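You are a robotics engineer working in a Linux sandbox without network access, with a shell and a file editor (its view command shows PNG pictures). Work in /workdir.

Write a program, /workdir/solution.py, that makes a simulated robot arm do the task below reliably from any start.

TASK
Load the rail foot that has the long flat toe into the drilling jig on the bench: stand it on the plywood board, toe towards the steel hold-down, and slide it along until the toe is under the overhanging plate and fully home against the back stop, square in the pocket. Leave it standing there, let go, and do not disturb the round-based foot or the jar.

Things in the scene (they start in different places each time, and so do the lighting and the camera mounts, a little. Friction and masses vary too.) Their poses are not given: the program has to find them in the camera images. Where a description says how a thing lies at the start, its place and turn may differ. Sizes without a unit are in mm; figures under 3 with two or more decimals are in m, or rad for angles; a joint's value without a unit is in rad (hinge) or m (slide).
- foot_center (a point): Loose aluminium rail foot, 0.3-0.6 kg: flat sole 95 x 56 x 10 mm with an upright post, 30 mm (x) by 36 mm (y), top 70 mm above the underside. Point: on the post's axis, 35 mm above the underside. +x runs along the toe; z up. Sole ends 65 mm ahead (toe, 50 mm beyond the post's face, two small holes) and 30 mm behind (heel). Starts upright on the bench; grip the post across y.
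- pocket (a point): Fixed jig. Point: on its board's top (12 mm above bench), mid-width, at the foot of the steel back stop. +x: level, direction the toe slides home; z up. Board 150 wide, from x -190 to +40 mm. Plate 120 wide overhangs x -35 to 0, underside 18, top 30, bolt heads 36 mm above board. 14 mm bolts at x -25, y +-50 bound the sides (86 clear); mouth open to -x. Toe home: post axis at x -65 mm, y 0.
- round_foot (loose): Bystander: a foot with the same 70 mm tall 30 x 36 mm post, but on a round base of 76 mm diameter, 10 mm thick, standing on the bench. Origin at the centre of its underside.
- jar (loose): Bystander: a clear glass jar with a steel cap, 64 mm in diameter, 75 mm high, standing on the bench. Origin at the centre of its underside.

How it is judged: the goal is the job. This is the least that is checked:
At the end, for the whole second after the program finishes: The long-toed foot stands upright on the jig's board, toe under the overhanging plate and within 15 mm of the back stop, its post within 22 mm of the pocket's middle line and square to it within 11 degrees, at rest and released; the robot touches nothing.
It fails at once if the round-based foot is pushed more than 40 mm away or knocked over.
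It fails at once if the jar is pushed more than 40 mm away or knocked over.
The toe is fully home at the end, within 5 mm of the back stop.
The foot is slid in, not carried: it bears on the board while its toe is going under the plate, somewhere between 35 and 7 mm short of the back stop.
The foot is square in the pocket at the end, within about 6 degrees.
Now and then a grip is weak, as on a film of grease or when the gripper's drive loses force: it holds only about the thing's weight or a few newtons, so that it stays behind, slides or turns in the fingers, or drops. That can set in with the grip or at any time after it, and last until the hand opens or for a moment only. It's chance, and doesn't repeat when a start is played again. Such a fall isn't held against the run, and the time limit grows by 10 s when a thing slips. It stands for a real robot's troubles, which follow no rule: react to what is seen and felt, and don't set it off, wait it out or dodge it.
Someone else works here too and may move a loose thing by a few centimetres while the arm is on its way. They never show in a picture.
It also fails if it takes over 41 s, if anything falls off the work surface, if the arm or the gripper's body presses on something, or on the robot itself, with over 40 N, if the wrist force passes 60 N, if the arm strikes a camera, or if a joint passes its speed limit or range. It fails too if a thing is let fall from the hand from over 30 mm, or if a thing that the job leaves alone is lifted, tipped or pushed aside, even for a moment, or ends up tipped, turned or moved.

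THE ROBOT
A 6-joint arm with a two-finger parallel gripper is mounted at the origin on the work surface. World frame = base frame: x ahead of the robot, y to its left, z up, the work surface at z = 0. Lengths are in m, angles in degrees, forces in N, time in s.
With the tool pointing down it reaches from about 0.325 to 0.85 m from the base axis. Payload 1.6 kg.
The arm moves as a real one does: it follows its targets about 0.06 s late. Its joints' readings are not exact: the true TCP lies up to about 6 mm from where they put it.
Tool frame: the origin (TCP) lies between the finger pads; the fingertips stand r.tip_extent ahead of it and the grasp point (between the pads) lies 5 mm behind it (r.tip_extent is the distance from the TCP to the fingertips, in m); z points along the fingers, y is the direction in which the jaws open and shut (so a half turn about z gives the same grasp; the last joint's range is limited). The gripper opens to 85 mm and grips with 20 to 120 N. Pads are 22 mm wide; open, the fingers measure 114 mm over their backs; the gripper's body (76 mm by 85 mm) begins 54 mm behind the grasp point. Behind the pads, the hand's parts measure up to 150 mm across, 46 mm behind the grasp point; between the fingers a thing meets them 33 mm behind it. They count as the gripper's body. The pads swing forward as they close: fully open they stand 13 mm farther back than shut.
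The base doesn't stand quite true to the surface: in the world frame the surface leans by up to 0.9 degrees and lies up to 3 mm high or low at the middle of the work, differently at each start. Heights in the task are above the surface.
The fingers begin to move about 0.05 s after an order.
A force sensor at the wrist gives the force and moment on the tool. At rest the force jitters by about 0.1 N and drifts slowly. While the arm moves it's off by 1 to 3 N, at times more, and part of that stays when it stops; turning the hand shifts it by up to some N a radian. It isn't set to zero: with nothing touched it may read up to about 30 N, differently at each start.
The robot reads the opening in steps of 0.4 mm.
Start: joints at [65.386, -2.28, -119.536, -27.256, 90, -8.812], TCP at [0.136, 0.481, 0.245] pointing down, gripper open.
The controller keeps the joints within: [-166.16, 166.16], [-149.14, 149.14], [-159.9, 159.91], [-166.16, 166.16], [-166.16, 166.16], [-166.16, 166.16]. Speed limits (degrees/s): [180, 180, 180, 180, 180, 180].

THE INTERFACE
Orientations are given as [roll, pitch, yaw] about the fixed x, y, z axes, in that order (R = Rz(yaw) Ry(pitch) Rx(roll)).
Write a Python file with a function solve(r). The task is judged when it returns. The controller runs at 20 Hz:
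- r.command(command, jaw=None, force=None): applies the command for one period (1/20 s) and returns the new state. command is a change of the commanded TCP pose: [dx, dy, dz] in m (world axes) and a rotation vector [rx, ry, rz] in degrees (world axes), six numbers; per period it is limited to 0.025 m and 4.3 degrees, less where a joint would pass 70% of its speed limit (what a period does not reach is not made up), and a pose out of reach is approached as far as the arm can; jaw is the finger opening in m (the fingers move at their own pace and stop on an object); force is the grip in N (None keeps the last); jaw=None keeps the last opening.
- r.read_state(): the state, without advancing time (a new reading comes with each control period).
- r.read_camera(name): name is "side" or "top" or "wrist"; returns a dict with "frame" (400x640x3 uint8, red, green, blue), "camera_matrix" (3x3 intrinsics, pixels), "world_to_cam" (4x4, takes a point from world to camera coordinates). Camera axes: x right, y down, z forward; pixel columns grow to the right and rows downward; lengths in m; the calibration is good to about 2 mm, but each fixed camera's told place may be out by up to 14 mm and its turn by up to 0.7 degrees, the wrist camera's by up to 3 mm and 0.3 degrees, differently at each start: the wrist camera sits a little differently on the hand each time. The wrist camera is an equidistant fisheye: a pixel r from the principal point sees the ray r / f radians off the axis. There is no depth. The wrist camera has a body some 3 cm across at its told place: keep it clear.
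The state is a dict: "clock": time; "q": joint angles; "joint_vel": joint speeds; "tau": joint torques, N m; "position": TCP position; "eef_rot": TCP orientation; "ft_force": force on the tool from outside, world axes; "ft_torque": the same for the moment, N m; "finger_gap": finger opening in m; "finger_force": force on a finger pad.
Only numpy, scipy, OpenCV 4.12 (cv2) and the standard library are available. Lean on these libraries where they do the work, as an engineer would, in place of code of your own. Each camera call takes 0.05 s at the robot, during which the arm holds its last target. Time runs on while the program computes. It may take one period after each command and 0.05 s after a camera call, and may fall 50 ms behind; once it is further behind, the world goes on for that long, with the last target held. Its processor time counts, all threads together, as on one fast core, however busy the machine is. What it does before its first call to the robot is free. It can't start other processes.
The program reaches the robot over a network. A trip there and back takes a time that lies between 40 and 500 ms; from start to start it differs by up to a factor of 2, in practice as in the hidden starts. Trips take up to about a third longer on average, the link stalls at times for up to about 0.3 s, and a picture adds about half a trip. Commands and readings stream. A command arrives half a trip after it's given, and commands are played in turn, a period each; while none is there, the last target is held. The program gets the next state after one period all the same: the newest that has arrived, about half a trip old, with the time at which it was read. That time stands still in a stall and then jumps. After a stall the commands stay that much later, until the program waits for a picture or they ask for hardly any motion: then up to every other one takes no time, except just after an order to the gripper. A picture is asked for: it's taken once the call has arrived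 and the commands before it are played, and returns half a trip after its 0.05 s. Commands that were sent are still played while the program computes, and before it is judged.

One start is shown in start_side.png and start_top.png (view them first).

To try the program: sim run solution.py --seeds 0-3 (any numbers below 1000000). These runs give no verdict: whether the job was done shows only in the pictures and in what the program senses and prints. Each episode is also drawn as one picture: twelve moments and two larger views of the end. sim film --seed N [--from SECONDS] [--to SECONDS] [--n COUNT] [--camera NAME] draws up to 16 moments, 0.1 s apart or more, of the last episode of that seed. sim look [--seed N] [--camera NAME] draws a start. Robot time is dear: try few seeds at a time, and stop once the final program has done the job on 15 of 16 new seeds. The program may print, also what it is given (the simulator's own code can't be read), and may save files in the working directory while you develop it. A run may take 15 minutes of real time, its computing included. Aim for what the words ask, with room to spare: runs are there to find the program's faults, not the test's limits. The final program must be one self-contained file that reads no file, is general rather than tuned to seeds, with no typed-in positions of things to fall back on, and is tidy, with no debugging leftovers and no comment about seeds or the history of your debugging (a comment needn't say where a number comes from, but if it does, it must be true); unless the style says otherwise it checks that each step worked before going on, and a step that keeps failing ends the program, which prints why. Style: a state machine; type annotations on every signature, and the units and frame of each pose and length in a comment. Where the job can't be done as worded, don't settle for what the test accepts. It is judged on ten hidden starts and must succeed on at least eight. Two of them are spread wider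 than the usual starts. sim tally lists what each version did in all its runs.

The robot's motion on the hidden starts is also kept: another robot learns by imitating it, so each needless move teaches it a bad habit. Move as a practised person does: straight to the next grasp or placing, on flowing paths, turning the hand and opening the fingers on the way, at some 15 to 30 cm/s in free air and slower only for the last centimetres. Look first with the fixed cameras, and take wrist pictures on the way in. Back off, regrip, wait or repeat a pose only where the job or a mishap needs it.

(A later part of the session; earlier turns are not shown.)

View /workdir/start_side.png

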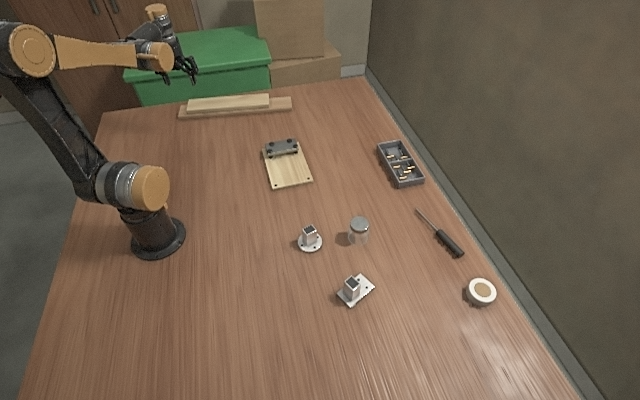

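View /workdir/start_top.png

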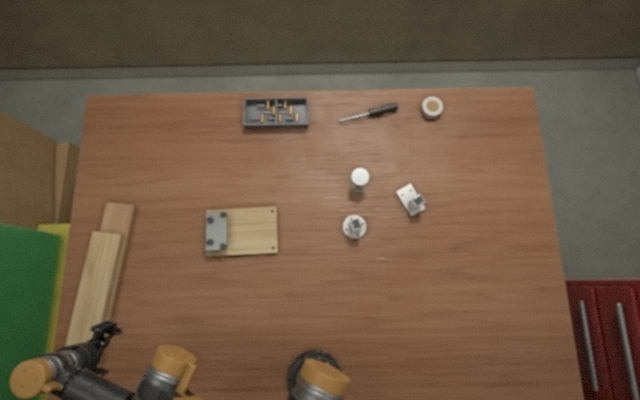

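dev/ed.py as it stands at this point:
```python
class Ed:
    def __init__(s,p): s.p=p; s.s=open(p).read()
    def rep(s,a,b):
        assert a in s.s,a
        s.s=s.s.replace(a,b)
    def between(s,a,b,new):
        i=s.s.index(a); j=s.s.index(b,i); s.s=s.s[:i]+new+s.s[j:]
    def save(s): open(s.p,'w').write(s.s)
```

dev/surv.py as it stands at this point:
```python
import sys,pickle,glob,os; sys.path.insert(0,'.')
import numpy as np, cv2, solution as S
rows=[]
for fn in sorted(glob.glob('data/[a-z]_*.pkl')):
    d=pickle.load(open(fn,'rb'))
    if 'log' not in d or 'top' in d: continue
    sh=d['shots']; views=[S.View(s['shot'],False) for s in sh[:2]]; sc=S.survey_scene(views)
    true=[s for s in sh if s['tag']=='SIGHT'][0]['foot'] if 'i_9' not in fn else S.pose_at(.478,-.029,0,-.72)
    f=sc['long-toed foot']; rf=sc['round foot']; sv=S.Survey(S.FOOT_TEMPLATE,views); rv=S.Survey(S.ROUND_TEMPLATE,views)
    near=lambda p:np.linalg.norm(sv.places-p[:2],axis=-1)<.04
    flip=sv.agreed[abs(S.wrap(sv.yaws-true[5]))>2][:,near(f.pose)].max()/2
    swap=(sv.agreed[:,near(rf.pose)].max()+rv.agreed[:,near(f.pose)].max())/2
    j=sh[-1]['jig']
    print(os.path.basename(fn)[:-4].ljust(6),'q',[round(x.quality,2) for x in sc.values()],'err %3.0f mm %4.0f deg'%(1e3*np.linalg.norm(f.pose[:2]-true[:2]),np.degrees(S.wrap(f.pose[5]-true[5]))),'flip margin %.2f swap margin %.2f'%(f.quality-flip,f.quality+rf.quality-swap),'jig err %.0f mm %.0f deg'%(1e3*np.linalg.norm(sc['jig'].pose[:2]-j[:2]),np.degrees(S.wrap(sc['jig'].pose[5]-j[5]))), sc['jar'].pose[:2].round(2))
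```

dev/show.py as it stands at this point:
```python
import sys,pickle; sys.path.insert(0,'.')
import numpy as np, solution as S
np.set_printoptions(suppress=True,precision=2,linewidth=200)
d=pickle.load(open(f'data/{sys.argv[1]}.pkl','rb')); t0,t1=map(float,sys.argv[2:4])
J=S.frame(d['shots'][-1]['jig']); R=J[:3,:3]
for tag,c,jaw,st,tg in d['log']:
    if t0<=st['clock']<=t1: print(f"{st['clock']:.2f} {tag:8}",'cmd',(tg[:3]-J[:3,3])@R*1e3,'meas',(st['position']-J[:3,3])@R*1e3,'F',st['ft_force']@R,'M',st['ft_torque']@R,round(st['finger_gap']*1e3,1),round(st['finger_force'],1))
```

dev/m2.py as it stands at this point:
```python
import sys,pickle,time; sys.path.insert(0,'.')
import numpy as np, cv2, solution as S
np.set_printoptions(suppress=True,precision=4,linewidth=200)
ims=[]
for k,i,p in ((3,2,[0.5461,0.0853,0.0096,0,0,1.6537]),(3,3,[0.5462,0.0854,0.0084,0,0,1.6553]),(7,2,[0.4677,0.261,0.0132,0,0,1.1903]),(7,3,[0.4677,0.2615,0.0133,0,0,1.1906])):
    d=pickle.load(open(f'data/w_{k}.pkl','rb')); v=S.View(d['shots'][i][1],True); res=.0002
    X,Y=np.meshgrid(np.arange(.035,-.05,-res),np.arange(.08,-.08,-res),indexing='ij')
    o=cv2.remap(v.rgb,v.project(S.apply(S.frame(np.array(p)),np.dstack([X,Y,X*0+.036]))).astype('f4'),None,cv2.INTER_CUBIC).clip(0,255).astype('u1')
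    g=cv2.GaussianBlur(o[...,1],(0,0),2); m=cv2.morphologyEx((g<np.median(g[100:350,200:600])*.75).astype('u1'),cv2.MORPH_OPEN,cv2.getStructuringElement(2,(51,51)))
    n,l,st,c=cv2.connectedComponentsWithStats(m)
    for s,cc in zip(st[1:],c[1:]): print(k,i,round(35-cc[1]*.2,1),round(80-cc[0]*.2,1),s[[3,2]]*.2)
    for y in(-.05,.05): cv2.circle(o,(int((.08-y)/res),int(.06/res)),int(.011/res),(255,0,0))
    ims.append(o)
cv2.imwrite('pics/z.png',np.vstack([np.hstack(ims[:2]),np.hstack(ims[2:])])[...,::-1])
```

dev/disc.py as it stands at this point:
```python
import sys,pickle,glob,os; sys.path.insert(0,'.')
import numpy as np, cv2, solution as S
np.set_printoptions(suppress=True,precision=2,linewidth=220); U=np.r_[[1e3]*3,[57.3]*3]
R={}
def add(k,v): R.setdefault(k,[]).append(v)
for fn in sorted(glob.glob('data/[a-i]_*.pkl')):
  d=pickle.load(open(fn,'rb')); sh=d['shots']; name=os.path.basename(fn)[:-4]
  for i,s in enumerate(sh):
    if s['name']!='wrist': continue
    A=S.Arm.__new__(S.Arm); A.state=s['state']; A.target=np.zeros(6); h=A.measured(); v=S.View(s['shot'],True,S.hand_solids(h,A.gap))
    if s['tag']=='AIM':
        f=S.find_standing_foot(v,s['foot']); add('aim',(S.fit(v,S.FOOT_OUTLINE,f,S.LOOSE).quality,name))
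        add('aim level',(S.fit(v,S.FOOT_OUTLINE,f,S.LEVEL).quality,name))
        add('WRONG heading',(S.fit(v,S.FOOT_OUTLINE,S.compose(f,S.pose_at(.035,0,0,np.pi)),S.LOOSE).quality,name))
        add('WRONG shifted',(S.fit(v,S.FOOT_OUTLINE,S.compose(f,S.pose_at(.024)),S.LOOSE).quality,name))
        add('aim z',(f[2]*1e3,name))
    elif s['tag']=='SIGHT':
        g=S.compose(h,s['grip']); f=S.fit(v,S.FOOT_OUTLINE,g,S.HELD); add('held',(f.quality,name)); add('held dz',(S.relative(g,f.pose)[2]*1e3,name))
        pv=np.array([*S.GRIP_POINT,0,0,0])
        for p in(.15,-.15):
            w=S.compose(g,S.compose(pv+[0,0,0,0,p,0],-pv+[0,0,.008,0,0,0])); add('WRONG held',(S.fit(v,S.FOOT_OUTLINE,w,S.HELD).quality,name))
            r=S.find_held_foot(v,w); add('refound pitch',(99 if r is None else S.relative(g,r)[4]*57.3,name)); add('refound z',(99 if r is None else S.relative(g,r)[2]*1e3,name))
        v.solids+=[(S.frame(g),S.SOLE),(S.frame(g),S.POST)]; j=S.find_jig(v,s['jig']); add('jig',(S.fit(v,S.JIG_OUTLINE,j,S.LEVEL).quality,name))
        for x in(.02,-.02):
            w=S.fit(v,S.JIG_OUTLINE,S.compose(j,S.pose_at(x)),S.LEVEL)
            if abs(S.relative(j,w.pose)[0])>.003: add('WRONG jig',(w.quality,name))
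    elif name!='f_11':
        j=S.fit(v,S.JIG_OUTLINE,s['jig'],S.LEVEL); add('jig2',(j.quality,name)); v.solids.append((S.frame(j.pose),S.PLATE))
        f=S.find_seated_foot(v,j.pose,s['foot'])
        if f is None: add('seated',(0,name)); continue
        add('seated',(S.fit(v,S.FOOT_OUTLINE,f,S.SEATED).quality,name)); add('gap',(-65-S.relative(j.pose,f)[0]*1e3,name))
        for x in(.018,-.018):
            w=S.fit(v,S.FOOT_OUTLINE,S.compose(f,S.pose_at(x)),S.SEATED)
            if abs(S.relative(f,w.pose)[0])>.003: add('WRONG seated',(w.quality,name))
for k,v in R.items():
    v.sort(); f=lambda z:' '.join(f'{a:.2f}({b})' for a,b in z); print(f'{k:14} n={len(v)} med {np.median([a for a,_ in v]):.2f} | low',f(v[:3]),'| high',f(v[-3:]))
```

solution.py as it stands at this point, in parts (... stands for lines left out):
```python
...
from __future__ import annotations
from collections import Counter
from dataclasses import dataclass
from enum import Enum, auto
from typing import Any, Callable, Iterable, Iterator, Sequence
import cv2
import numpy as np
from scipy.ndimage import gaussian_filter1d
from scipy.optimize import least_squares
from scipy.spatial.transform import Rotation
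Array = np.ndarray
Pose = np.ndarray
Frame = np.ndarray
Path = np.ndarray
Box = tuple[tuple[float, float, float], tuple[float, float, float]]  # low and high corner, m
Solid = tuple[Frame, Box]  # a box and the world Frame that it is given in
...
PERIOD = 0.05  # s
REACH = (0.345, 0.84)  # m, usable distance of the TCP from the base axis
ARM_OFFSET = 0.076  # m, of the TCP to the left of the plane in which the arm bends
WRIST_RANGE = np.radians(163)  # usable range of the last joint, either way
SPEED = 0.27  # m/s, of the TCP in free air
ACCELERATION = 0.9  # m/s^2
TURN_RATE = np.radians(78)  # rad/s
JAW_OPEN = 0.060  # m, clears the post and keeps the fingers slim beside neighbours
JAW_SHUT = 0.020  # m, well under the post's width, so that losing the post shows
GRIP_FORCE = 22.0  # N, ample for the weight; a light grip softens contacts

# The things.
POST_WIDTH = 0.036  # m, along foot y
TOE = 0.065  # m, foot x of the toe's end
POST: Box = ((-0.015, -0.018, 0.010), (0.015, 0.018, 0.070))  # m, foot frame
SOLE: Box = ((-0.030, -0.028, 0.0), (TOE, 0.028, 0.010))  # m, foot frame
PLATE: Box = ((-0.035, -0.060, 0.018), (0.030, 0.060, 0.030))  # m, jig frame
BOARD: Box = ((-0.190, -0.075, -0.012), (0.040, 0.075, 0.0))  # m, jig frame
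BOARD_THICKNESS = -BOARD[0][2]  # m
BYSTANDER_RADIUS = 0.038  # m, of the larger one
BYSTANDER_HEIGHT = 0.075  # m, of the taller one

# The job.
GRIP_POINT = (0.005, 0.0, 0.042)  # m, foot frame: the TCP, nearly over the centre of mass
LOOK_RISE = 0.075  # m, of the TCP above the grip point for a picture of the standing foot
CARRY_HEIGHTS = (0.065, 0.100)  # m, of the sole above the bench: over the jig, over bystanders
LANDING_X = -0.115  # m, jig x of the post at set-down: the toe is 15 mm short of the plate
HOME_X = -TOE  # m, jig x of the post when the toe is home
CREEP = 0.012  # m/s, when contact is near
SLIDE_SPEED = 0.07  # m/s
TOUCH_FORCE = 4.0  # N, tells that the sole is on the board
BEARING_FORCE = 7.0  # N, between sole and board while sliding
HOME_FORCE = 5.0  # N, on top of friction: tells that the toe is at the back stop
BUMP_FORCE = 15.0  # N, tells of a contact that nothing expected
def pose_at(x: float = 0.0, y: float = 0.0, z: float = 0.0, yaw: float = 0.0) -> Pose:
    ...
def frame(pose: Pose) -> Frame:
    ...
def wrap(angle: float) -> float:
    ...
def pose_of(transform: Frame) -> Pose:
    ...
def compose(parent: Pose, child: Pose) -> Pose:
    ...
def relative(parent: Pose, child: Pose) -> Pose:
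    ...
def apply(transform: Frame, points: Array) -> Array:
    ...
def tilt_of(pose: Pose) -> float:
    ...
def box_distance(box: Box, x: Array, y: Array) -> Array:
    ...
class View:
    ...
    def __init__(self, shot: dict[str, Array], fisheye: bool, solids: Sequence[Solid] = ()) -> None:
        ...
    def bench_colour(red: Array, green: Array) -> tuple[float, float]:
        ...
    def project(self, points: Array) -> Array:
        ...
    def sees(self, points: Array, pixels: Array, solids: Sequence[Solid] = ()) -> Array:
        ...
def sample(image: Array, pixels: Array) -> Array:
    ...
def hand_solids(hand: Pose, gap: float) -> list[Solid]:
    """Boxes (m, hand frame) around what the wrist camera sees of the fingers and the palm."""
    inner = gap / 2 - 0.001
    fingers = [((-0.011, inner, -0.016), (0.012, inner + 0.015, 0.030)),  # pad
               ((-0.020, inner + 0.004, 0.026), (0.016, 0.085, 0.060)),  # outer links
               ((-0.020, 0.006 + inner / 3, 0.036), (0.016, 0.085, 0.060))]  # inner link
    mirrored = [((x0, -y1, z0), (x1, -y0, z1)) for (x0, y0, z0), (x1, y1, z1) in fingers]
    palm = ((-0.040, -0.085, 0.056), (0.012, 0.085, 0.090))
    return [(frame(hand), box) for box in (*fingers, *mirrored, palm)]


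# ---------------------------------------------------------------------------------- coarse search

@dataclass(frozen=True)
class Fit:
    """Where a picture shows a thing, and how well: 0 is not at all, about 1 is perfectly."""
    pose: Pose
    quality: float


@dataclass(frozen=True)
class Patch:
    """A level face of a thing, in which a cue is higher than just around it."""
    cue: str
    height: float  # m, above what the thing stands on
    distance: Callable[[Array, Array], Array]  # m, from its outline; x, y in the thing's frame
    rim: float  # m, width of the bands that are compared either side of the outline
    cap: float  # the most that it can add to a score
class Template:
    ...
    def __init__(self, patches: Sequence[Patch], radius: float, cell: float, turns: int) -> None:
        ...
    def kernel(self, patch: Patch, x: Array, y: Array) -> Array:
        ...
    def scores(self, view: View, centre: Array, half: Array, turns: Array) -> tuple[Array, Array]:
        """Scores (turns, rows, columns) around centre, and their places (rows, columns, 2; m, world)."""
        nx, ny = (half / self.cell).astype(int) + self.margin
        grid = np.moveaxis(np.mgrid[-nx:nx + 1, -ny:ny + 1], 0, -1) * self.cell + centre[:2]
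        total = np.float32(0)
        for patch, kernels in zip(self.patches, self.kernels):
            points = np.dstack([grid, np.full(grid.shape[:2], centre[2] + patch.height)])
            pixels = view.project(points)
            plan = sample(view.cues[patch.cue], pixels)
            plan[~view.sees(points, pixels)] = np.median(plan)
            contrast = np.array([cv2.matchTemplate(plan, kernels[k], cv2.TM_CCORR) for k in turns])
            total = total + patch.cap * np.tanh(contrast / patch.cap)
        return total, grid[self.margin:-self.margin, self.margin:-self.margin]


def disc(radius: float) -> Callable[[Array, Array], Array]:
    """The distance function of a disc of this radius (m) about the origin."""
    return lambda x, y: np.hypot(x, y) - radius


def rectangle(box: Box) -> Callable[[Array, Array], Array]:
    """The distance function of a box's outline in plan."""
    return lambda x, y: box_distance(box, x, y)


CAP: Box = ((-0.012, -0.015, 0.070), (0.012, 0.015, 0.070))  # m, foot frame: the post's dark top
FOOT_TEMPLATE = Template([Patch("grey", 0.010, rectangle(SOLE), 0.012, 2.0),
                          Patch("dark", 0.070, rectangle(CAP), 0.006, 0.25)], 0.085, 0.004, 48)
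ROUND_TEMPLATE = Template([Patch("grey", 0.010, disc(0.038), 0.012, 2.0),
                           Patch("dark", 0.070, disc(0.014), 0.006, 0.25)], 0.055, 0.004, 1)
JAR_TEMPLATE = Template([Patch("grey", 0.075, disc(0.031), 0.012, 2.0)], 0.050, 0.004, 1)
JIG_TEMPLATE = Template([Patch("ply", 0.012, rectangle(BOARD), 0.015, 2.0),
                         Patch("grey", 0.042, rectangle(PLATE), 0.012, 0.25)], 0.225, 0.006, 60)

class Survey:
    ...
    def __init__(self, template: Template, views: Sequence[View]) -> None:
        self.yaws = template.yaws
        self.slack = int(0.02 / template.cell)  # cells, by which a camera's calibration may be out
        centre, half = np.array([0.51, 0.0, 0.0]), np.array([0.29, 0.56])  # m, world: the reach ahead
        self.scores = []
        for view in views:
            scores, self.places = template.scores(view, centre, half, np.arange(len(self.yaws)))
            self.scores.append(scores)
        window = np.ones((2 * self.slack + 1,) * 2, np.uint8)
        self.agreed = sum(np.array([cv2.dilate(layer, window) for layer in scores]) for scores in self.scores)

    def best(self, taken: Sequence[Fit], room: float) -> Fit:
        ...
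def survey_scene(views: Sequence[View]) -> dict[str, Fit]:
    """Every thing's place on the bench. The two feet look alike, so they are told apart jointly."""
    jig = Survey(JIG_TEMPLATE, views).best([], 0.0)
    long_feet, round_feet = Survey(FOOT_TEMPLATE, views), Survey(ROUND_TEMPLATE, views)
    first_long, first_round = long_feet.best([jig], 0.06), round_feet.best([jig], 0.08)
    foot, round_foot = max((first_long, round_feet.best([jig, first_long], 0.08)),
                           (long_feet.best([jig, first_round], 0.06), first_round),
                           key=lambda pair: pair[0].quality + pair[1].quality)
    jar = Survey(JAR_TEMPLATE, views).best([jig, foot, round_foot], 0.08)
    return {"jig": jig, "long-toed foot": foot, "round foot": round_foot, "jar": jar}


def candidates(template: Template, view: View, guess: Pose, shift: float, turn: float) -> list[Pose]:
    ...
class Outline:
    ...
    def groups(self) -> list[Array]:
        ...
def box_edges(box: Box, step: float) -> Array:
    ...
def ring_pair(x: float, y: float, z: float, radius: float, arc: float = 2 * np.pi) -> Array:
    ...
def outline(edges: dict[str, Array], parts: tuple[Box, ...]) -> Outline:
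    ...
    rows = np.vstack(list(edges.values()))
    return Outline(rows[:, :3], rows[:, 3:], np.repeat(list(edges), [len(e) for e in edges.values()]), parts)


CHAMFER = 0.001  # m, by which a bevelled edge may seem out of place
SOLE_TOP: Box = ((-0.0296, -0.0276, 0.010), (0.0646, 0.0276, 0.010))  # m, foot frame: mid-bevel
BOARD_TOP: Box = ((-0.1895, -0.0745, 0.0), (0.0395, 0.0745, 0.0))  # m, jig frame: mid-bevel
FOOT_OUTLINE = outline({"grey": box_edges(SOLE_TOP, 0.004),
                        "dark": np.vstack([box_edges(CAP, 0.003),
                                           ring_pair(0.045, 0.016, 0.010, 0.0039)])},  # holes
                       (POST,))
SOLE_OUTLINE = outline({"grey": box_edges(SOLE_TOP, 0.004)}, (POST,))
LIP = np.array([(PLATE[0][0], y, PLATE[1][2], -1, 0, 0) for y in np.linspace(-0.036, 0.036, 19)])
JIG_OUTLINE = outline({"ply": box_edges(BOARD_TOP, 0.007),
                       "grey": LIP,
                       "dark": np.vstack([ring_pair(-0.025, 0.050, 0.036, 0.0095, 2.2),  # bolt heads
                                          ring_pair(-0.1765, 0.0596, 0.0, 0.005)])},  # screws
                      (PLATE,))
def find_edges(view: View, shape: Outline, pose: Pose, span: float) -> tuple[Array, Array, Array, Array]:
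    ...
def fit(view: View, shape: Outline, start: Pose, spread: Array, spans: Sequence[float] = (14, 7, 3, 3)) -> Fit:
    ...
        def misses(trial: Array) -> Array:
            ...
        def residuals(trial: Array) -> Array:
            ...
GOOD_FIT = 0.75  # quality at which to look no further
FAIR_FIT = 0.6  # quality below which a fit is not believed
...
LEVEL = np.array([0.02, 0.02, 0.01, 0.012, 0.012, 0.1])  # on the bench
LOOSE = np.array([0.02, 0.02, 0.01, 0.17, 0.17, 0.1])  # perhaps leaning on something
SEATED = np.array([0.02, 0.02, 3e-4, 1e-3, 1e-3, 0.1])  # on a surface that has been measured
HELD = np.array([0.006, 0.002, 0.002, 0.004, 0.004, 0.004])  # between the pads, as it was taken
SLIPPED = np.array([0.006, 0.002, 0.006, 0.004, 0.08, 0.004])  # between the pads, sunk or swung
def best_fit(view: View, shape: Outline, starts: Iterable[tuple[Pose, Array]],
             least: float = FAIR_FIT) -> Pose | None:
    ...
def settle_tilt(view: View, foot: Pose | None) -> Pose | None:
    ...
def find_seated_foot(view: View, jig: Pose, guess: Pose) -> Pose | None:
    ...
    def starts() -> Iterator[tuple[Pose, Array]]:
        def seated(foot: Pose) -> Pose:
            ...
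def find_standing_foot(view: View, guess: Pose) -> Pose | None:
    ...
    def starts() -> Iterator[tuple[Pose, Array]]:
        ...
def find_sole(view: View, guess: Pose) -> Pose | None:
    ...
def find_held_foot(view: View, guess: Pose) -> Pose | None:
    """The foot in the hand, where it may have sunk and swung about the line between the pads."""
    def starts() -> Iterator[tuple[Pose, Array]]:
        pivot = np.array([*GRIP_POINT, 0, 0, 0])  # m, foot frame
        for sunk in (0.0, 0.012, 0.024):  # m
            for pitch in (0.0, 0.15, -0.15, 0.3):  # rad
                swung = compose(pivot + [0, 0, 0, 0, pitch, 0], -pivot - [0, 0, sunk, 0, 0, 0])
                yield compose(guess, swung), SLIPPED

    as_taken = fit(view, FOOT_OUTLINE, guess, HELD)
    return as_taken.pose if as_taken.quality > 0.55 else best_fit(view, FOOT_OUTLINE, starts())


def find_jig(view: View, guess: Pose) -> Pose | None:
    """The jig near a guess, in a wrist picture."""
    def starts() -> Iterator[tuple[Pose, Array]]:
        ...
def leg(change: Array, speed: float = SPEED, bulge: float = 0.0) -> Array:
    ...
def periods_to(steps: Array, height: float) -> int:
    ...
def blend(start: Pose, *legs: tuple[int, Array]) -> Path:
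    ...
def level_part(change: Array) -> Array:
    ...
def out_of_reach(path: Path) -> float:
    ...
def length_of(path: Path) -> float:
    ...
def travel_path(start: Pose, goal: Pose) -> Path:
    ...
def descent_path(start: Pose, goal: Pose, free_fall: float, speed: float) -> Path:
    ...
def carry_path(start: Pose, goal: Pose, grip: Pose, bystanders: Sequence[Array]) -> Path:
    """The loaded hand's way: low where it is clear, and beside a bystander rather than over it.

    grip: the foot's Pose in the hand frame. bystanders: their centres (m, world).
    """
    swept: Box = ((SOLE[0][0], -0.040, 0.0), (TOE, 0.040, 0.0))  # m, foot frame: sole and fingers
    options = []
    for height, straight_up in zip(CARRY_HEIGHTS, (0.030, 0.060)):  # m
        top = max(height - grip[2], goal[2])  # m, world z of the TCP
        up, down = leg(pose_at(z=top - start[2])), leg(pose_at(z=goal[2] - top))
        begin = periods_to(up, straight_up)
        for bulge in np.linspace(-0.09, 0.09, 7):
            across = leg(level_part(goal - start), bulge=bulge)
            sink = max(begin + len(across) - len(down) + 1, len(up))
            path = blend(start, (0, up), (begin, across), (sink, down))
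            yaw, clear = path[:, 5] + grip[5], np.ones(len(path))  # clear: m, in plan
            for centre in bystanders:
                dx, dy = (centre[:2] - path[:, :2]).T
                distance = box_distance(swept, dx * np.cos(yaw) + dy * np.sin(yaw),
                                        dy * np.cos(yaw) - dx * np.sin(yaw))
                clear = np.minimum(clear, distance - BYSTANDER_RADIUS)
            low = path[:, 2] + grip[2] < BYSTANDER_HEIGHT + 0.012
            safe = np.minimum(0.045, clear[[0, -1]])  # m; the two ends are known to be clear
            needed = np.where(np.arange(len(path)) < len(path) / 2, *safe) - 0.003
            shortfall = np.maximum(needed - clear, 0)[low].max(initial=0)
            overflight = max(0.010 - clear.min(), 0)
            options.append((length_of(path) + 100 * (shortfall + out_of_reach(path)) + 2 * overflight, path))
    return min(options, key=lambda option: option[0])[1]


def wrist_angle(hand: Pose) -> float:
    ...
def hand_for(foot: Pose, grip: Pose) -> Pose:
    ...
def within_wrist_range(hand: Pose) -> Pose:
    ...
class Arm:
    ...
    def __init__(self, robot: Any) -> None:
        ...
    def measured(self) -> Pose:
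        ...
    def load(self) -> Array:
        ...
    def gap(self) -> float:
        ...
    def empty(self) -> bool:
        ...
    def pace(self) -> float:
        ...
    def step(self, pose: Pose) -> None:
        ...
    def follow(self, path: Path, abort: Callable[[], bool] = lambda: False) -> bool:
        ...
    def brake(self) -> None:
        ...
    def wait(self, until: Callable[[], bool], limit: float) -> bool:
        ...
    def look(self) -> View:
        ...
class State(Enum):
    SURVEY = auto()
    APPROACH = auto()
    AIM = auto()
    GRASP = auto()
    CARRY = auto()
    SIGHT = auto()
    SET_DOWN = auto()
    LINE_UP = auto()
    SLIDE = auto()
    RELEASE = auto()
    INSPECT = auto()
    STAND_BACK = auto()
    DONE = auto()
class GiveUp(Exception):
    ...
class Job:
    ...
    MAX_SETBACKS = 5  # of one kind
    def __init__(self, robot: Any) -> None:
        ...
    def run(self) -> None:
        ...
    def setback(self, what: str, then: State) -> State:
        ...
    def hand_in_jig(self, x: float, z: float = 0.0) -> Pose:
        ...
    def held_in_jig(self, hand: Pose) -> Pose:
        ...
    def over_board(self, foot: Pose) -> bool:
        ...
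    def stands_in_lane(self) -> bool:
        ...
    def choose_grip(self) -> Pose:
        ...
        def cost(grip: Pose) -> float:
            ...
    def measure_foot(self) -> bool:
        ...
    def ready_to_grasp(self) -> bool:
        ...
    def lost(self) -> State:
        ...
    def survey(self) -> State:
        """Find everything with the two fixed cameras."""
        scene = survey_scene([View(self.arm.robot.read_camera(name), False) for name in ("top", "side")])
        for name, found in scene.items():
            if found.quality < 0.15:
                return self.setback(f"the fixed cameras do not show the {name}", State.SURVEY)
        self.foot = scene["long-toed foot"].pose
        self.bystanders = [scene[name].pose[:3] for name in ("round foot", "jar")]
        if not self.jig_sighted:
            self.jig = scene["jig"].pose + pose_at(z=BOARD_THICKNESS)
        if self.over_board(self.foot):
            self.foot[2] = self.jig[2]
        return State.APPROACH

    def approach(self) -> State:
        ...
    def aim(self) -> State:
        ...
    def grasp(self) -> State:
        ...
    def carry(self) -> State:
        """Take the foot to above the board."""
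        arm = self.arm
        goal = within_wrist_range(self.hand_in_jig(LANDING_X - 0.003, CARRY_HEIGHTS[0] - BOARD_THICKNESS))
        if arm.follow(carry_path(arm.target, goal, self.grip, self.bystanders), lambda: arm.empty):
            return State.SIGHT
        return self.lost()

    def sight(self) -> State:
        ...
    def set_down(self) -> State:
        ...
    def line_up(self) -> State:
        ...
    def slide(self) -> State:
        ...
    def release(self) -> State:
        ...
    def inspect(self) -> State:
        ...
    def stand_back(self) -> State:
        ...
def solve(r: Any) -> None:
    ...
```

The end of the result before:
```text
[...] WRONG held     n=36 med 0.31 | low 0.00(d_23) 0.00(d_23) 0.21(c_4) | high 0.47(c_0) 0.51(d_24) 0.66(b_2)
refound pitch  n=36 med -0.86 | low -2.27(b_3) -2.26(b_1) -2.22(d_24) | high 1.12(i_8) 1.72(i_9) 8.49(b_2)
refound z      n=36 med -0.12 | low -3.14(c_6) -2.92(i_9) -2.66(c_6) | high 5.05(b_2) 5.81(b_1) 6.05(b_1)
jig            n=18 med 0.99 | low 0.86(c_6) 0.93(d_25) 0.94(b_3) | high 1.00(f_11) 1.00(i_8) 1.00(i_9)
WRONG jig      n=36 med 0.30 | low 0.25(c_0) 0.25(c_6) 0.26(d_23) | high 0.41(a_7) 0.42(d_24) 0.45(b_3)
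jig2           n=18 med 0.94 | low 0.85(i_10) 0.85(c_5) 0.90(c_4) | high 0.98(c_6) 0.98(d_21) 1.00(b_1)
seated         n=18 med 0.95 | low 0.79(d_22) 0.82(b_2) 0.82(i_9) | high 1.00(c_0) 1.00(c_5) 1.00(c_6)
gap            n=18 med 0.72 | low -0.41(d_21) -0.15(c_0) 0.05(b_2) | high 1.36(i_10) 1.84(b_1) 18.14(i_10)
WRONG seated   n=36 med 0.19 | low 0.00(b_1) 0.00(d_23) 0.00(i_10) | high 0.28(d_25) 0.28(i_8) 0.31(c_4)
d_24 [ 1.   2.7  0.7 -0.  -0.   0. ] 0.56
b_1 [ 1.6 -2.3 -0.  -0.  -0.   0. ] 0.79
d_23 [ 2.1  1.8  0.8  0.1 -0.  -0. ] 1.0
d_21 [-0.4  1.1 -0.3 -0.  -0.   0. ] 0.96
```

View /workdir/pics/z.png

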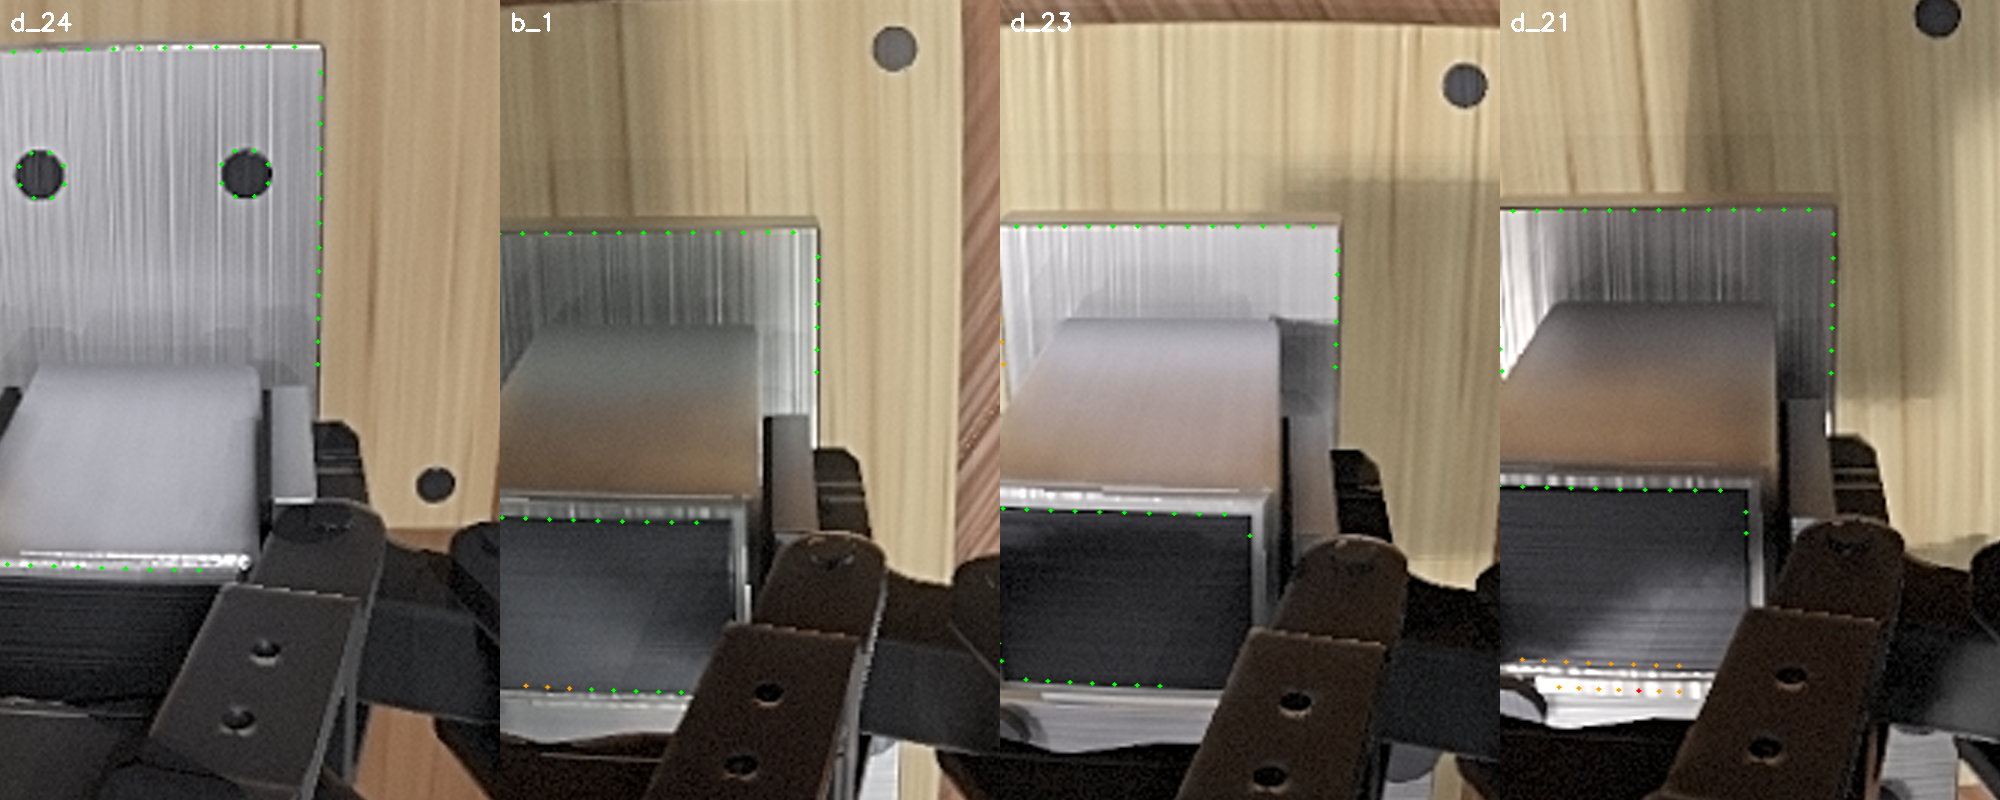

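```bash
cd /workdir; cat > dev/surv2.py <<'EOF'
import sys,pickle,glob,os; sys.path.insert(0,'.')
import numpy as np, cv2, solution as S
np.set_printoptions(suppress=True,precision=2,linewidth=220)
D=[]
for fn in sorted(glob.glob('data/[a-z]_*.pkl')):
    d=pickle.load(open(fn,'rb'))
    if 'log' not in d or 'top' in d: continue
    sh=d['shots']; true=[s for s in sh if s['tag']=='SIGHT'][0]['foot'] if 'i_9' not in fn else S.pose_at(.478,-.029,0,-.72)
    D.append(([S.View(s['shot'],False) for s in sh[:2]],true))
holes=lambda x,y: np.hypot(x-.045,np.abs(y)-.016)-.0045
for cap,h in((.25,0),(.15,0),(.25,.1),(.15,.1),(.15,.2),(.2,.15)):
    P=[S.Patch("grey",.01,S.rectangle(S.SOLE),.012,2.),S.Patch("dark",.07,S.rectangle(S.CAP),.006,cap)]+([S.Patch("dark",.01,holes,.005,h)] if h else [])
    T=S.Template(P,.085,.004,48); M=[]
    for views,t in D:
        m=[]
        for v in views:
            sc,pl=T.scores(v,np.r_[t[:2],0],np.array([.08,.08]),np.arange(48)); a=abs(S.wrap(T.yaws-t[5])); m.append(sc[a<.3].max()-sc[a>2.8].max())
        M.append(m)
    M=np.array(M); print(cap,h,'top',np.sort(M[:,0])[:3],'side',np.sort(M[:,1])[:4],'mean',np.sort(M.mean(1))[:4],'2:1',np.sort(M@[2/3,1/3])[:4])
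EOF
python3 dev/surv2.py
```

```text
0.25 0 top [0.05 0.12 0.13] side [-0.23 -0.18 -0.11  0.01] mean [-0.   -0.    0.04  0.09] 2:1 [0.06 0.07 0.08 0.08]
0.15 0 top [0.04 0.12 0.12] side [-0.23 -0.19 -0.12  0.01] mean [-0.04 -0.03  0.    0.06] 2:1 [0.03 0.03 0.04 0.06]
0.25 0.1 top [0.07 0.14 0.14] side [-0.21 -0.18 -0.08 -0.01] mean [0.01 0.04 0.05 0.09] 2:1 [0.08 0.1  0.1  0.12]
0.15 0.1 top [0.05 0.13 0.13] side [-0.25 -0.15 -0.13 -0.02] mean [-0.    0.01  0.01  0.06] 2:1 [0.05 0.06 0.08 0.08]
0.15 0.2 top [0.05 0.12 0.13] side [-0.27 -0.12 -0.11 -0.05] mean [-0.01  0.01  0.03  0.05] 2:1 [0.05 0.08 0.08 0.08]
0.2 0.15 top [0.07 0.13 0.14] side [-0.24 -0.16 -0.11 -0.03] mean [0.02 0.02 0.03 0.07] 2:1 [0.08 0.08 0.1  0.1 ]
```

```bash
cd /workdir; python3 - <<'EOF'
import sys; sys.path.insert(0,'dev')
from ed import Ed
e=Ed('solution.py')
e.between('def disc(','def rectangle','''def disc(radius: float, x0: float = 0.0, y0: float = 0.0) -> Callable[[Array, Array], Array]:
    """The distance function of the discs of this radius at (x0, +-y0); m, the thing's frame."""
    return lambda x, y: np.hypot(x - x0, np.abs(y) - y0) - radius


''')
e.rep('''Patch("dark", 0.070, rectangle(CAP), 0.006, 0.25)], 0.085''','''Patch("dark", 0.070, rectangle(CAP), 0.006, 0.25),
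                          Patch("dark", 0.010, disc(0.0045, *HOLE), 0.005, 0.1)], 0.085''')
e.rep('''CAP: Box = ((-0.012, -0.015, 0.070), (0.012, 0.015, 0.070))  # m, foot frame: the post's dark top\n''','')
e.rep('''PLATE: Box =''','''CAP: Box = ((-0.012, -0.015, 0.070), (0.012, 0.015, 0.070))  # m, foot frame: the post's dark top
HOLE = (0.045, 0.016)  # m, foot frame: x and +-y of the holes in the toe
PLATE: Box =''')
e.rep("    cap: float  # the most","    worth: float  # the most"); e.rep("patch.cap * np.tanh(contrast / patch.cap)","patch.worth * np.tanh(contrast / patch.worth)")
e.rep('''        self.agreed = sum(np.array([cv2.dilate(layer, window) for layer in scores]) for scores in self.scores)''','''        self.agreed = sum(weight * np.array([cv2.dilate(layer, window) for layer in scores])
                          for weight, scores in zip(FIXED_CAMERAS.values(), self.scores))''')
e.rep('for name in ("top", "side")])','for name in FIXED_CAMERAS])')
e.rep('''JAW_OPEN =''','''FIXED_CAMERAS = {"top": 2.0, "side": 1.0}  # and their say; glare misleads the side view more
JAW_OPEN =''')
e.between('FOOT_OUTLINE = outline(','LIP =','''SOLE_EDGES, CAP_EDGES = box_edges(SOLE_TOP, 0.004), box_edges(CAP, 0.003)
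HOLE_EDGES = ring_pair(*HOLE, 0.010, 0.0039)
FOOT_OUTLINE = outline({"grey": SOLE_EDGES, "dark": np.vstack([HOLE_EDGES, CAP_EDGES])}, (POST,))
SOLE_OUTLINE = outline({"grey": SOLE_EDGES}, (POST,))
HELD_OUTLINE = outline({"grey": SOLE_EDGES,  # the fingers shade the sides of the cap
                        "dark": np.vstack([HOLE_EDGES, CAP_EDGES[CAP_EDGES[:, 3] != 0]])}, (POST,))
''')
e.rep('''    as_taken = fit(view, FOOT_OUTLINE, guess, HELD)
    return as_taken.pose if as_taken.quality > 0.55 else best_fit(view, FOOT_OUTLINE, starts())''','''    as_taken = fit(view, HELD_OUTLINE, guess, HELD)
    return as_taken.pose if as_taken.quality >= FAIR_FIT else best_fit(view, HELD_OUTLINE, starts())''')
e.rep('''    for height, straight_up in zip(CARRY_HEIGHTS, (0.030, 0.060)):  # m
''','''    for height, straight_up in ((CARRY_LOW, 0.030), (CARRY_HIGH, 0.060), (CARRY_HIGH, 0.085)):  # m
''')
e.rep('''CARRY_HEIGHTS = (0.065, 0.100)  # m, of the sole above the bench: over the jig, over bystanders''','''CARRY_LOW = 0.065  # m, of the sole above the bench: clears the jig
CARRY_HIGH = 0.100  # m, likewise: clears the bystanders''')
e.rep('CARRY_HEIGHTS[0]','CARRY_LOW')
e.save()
EOF
sed -i 's/S.FOOT_OUTLINE,g,S.HELD/S.HELD_OUTLINE,g,S.HELD/; s/S.FOOT_OUTLINE,w,S.HELD/S.HELD_OUTLINE,w,S.HELD/' dev/disc.py; python3 dev/disc.py; python3 dev/surv.py | cut -c1-62; python3 dev/show.py d_21 10.9 11.5;python3 dev/show.py d_21 12.6 13.1
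cat > dev/plot.py <<'EOF'
import sys,pickle; sys.path.insert(0,'.')
import numpy as np, cv2, solution as S
rows=[]
for n in sys.argv[1:]:
    d=pickle.load(open(f'data/{n}.pkl','rb')); P=np.array([l[3]['position'] for l in d['log']]); T=np.array([l[3]['clock'] for l in d['log']])
    k=np.r_[True,np.diff(T)>0]; P,T=P[k],T[k]; im=np.full((330,1500,3),255,'u1')
    xy=lambda p:np.int32(np.stack([(.55-p[...,1])*450,(.8-p[...,0])*450],-1))
    cv2.polylines(im,[xy(P)],False,(200,0,0),1,16)
    sc=S.survey_scene([S.View(s['shot'],False) for s in d['shots'][:2]])
    for b in('round foot','jar'): cv2.circle(im,tuple(map(int,xy(sc[b].pose))),16,(0,0,200))
    cv2.polylines(im,[xy(S.apply(S.frame(sc['jig'].pose),np.array([[-.19,-.075,0],[.04,-.075,0],[.04,.075,0],[-.19,.075,0]])))],True,(0,150,0))
    v=np.linalg.norm(P[2:]-P[:-2],axis=1)/(T[2:]-T[:-2]); X=480+T*70
    cv2.polylines(im,[np.int32(np.c_[X[1:-1],320-v*900])],False,(0,0,200),1,16); cv2.polylines(im,[np.int32(np.c_[X,320-P[:,2]*900])],False,(200,0,0),1,16)
    for y in(0,.15,.3): cv2.line(im,(480,int(320-y*900)),(1500,int(320-y*900)),(200,200,200))
    cv2.putText(im,n,(5,20),0,.6,(0,0,0)); rows.append(im)
cv2.imwrite('pics/z.png',np.vstack(rows))
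EOF
python3 dev/plot.py d_20 d_22 d_23 c_5
```

View /workdir/pics/z.png

```text
aim            n=23 med 1.00 | low 0.93(a_7) 0.94(d_21) 0.95(i_8) | high 1.00(i_10) 1.00(i_8) 1.00(i_9)
aim level      n=23 med 1.00 | low 0.91(i_9) 0.93(a_7) 0.94(d_21) | high 1.00(i_10) 1.00(i_8) 1.00(i_9)
WRONG heading  n=23 med 0.31 | low 0.23(c_6) 0.24(d_21) 0.25(c_0) | high 0.46(d_20) 0.52(i_9) 0.54(i_10)
WRONG shifted  n=23 med 0.29 | low 0.20(i_9) 0.21(a_7) 0.22(c_4) | high 0.45(d_20) 0.45(f_11) 0.48(f_11)
aim z          n=23 med -4.58 | low -8.75(f_11) -8.71(f_11) -8.63(f_11) | high -0.83(c_6) 0.64(i_9) 1.82(d_23)
held           n=18 med 0.99 | low 0.56(d_24) 0.79(b_1) 0.91(c_0) | high 1.00(d_23) 1.00(f_11) 1.00(i_10)
held dz        n=18 med 0.20 | low -2.93(i_9) -2.43(c_6) -1.42(b_2) | high 1.42(d_22) 2.15(c_5) 2.83(d_25)
WRONG held     n=36 med 0.31 | low 0.00(b_1) 0.00(d_23) 0.00(d_23) | high 0.47(c_0) 0.51(d_24) 0.66(b_2)
refound pitch  n=36 med -0.85 | low -2.27(b_3) -2.27(b_1) -2.22(d_24) | high 2.19(d_23) 2.77(d_23) 8.49(b_2)
refound z      n=36 med -0.45 | low -4.01(i_9) -3.47(c_6) -2.63(c_6) | high 5.05(b_2) 5.81(b_1) 6.06(b_1)
jig            n=18 med 0.99 | low 0.86(c_6) 0.93(d_25) 0.94(b_3) | high 1.00(f_11) 1.00(i_8) 1.00(i_9)
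WRONG jig      n=36 med 0.30 | low 0.25(c_0) 0.25(c_6) 0.26(d_23) | high 0.41(a_7) 0.42(d_24) 0.45(b_3)
jig2           n=18 med 0.94 | low 0.85(i_10) 0.85(c_5) 0.90(c_4) | high 0.98(c_6) 0.98(d_21) 1.00(b_1)
seated         n=18 med 0.95 | low 0.79(d_22) 0.82(b_2) 0.82(i_9) | high 1.00(c_0) 1.00(c_5) 1.00(c_6)
gap            n=18 med 0.72 | low -0.41(d_21) -0.15(c_0) 0.05(b_2) | high 1.36(i_10) 1.84(b_1) 18.14(i_10)
WRONG seated   n=36 med 0.19 | low 0.00(b_1) 0.00(d_23) 0.00(i_10) | high 0.28(d_25) 0.28(i_8) 0.31(c_4)
a_7    q [0.47, 0.78, 0.56, 0.44] err   1 mm    2 deg flip mar
b_1    q [0.58, 0.69, 0.66, 0.43] err   4 mm   -2 deg flip mar
b_2    q [0.49, 0.5, 0.74, 0.52] err  15 mm   -5 deg flip marg
b_3    q [0.52, 0.69, 0.48, 0.43] err  35 mm   -0 deg flip mar
c_0    q [0.52, 0.69, 0.69, 0.44] err   7 mm    0 deg flip mar
c_4    q [0.57, 0.65, 0.63, 0.39] err   2 mm   -3 deg flip mar
c_5    q [0.46, 0.73, 0.62, 0.44] err   1 mm   -2 deg flip mar
c_6    q [0.35, 0.75, 0.7, 0.4] err  14 mm    2 deg flip margi
d_20   q [0.59, 0.67, 0.62, 0.44] err  37 mm    2 deg flip mar
d_21   q [0.62, 0.59, 0.51, 0.43] err  10 mm   -2 deg flip mar
d_22   q [0.6, 0.69, 0.62, 0.43] err   5 mm   -1 deg flip marg
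d_23   q [0.57, 0.62, 0.61, 0.36] err  34 mm    2 deg flip mar
d_24   q [0.52, 0.62, 0.61, 0.49] err  37 mm    5 deg flip mar
d_25   q [0.41, 0.61, 0.59, 0.43] err   8 mm   -3 deg flip mar
f_11   q [0.46, 0.65, 0.62, 0.4] err  14 mm   -2 deg flip marg
i_10   q [0.46, 0.69, 0.65, 0.42] err  11 mm   -3 deg flip mar
i_8    q [0.51, 0.72, 0.69, 0.46] err  28 mm    3 deg flip mar
i_9    q [0.57, 0.61, 0.61, 0.45] err  37 mm   -4 deg flip mar
10.93 SET_DOWN cmd [-110.15   -0.57   42.4 ] meas [-111.16   -2.47   43.59] F [-1.81  5.54 -3.38] M [-0.1  -0.01  0.12] 35.8 22.8
10.98 SET_DOWN cmd [-110.15   -0.57   41.95] meas [-111.19   -2.31   42.97] F [-1.71  5.74 -3.57] M [-0.09 -0.01  0.14] 35.8 22.8
11.03 SET_DOWN cmd [-110.15   -0.58   41.5 ] meas [-111.18   -2.2    42.52] F [-1.77  5.65 -3.56] M [-0.1  -0.02  0.13] 35.8 22.8
11.07 SET_DOWN cmd [-110.14   -0.58   41.05] meas [-111.16   -2.09   42.  ] F [-1.92  5.44 -3.29] M [-0.08 -0.02  0.14] 35.8 22.8
11.13 SET_DOWN cmd [-110.14   -0.58   40.6 ] meas [-111.13   -2.02   41.43] F [-1.87  5.26 -2.13] M [-0.04  0.    0.13] 35.8 22.9
11.18 SET_DOWN cmd [-110.14   -0.58   40.15] meas [-110.97   -2.1    41.27] F [-2.53  6.13  1.52] M [0.32 0.3  0.1 ] 35.8 22.7
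11.23 SLIDE    cmd [-110.14   -0.58   39.7 ] meas [-110.68   -2.17   41.1 ] F [-3.92  6.55  4.64] M [0.31 0.61 0.14] 35.8 22.7
11.28 SLIDE    cmd [-108.89   -0.58   39.67] meas [-110.54   -2.26   40.93] F [-2.87  6.4   6.66] M [0.43 0.54 0.11] 35.8 22.8
11.32 SLIDE    cmd [-106.39   -0.58   39.72] meas [-110.4    -2.39   40.73] F [-1.72  5.74  8.37] M [0.3  0.39 0.13] 35.8 23.0
11.38 SLIDE    cmd [-102.89   -0.58   39.82] meas [-109.76   -2.39   40.41] F [-5.36  6.11  6.97] M [0.22 0.92 0.25] 35.8 22.9
11.43 SLIDE    cmd [-99.39  -0.58  39.96] meas [-108.2    -2.38   40.31] F [-6.12  5.96  7.37] M [0.23 1.08 0.18] 35.8 23.1
11.47 SLIDE    cmd [-95.89  -0.58  40.07] meas [-105.18   -2.35   40.29] F [-5.05  6.56  4.8 ] M [0.2  0.88 0.19] 35.8 22.8
12.62 SLIDE    cmd [-57.85  -0.58  39.93] meas [-59.74  -1.79  39.74] F [-4.19  5.8   2.46] M [0.08 0.57 0.18] 35.8 22.5
12.68 SLIDE    cmd [-57.4   -0.58  39.92] meas [-59.21  -1.8   39.73] F [-3.64  5.96  2.81] M [0.09 0.6  0.17] 35.8 22.5
12.72 SLIDE    cmd [-56.95  -0.58  39.91] meas [-58.82  -1.81  39.73] F [-3.71  5.49  2.95] M [0.12 0.63 0.17] 35.8 22.6
12.78 SLIDE    cmd [-56.5   -0.58  39.91] meas [-58.37  -1.81  39.72] F [-3.52  5.6   2.97] M [0.11 0.6  0.17] 35.8 22.6
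12.82 SLIDE    cmd [-56.05  -0.58  39.91] meas [-57.92  -1.81  39.71] F [-3.61  5.36  3.24] M [0.12 0.63 0.16] 35.8 22.6
12.88 SLIDE    cmd [-55.6   -0.58  39.91] meas [-57.56  -1.83  39.64] F [-7.94  5.82  6.11] M [0.3  1.45 0.11] 35.8 22.9
12.93 SLIDE    cmd [-55.15  -0.58  39.92] meas [-57.48  -1.88  39.57] F [-13.38   8.99  11.6 ] M [0.99 2.34 0.16] 35.8 23.6
12.98 RELEASE  cmd [-54.7   -0.58  39.99] meas [-57.45  -1.92  39.54] F [-17.85  11.22  16.  ] M [1.59 3.06 0.24] 35.8 24.1
13.03 RELEASE  cmd [-54.7   -0.58  39.99] meas [-57.42  -1.95  39.52] F [-21.82  13.18  19.49] M [2.08 3.7  0.28] 35.8 24.5
13.07 RELEASE  cmd [-54.7   -0.58  39.99] meas [-57.41  -1.98  39.5 ] F [-24.02  14.13  21.3 ] M [2.3  4.05 0.32] 35.8 24.8
```

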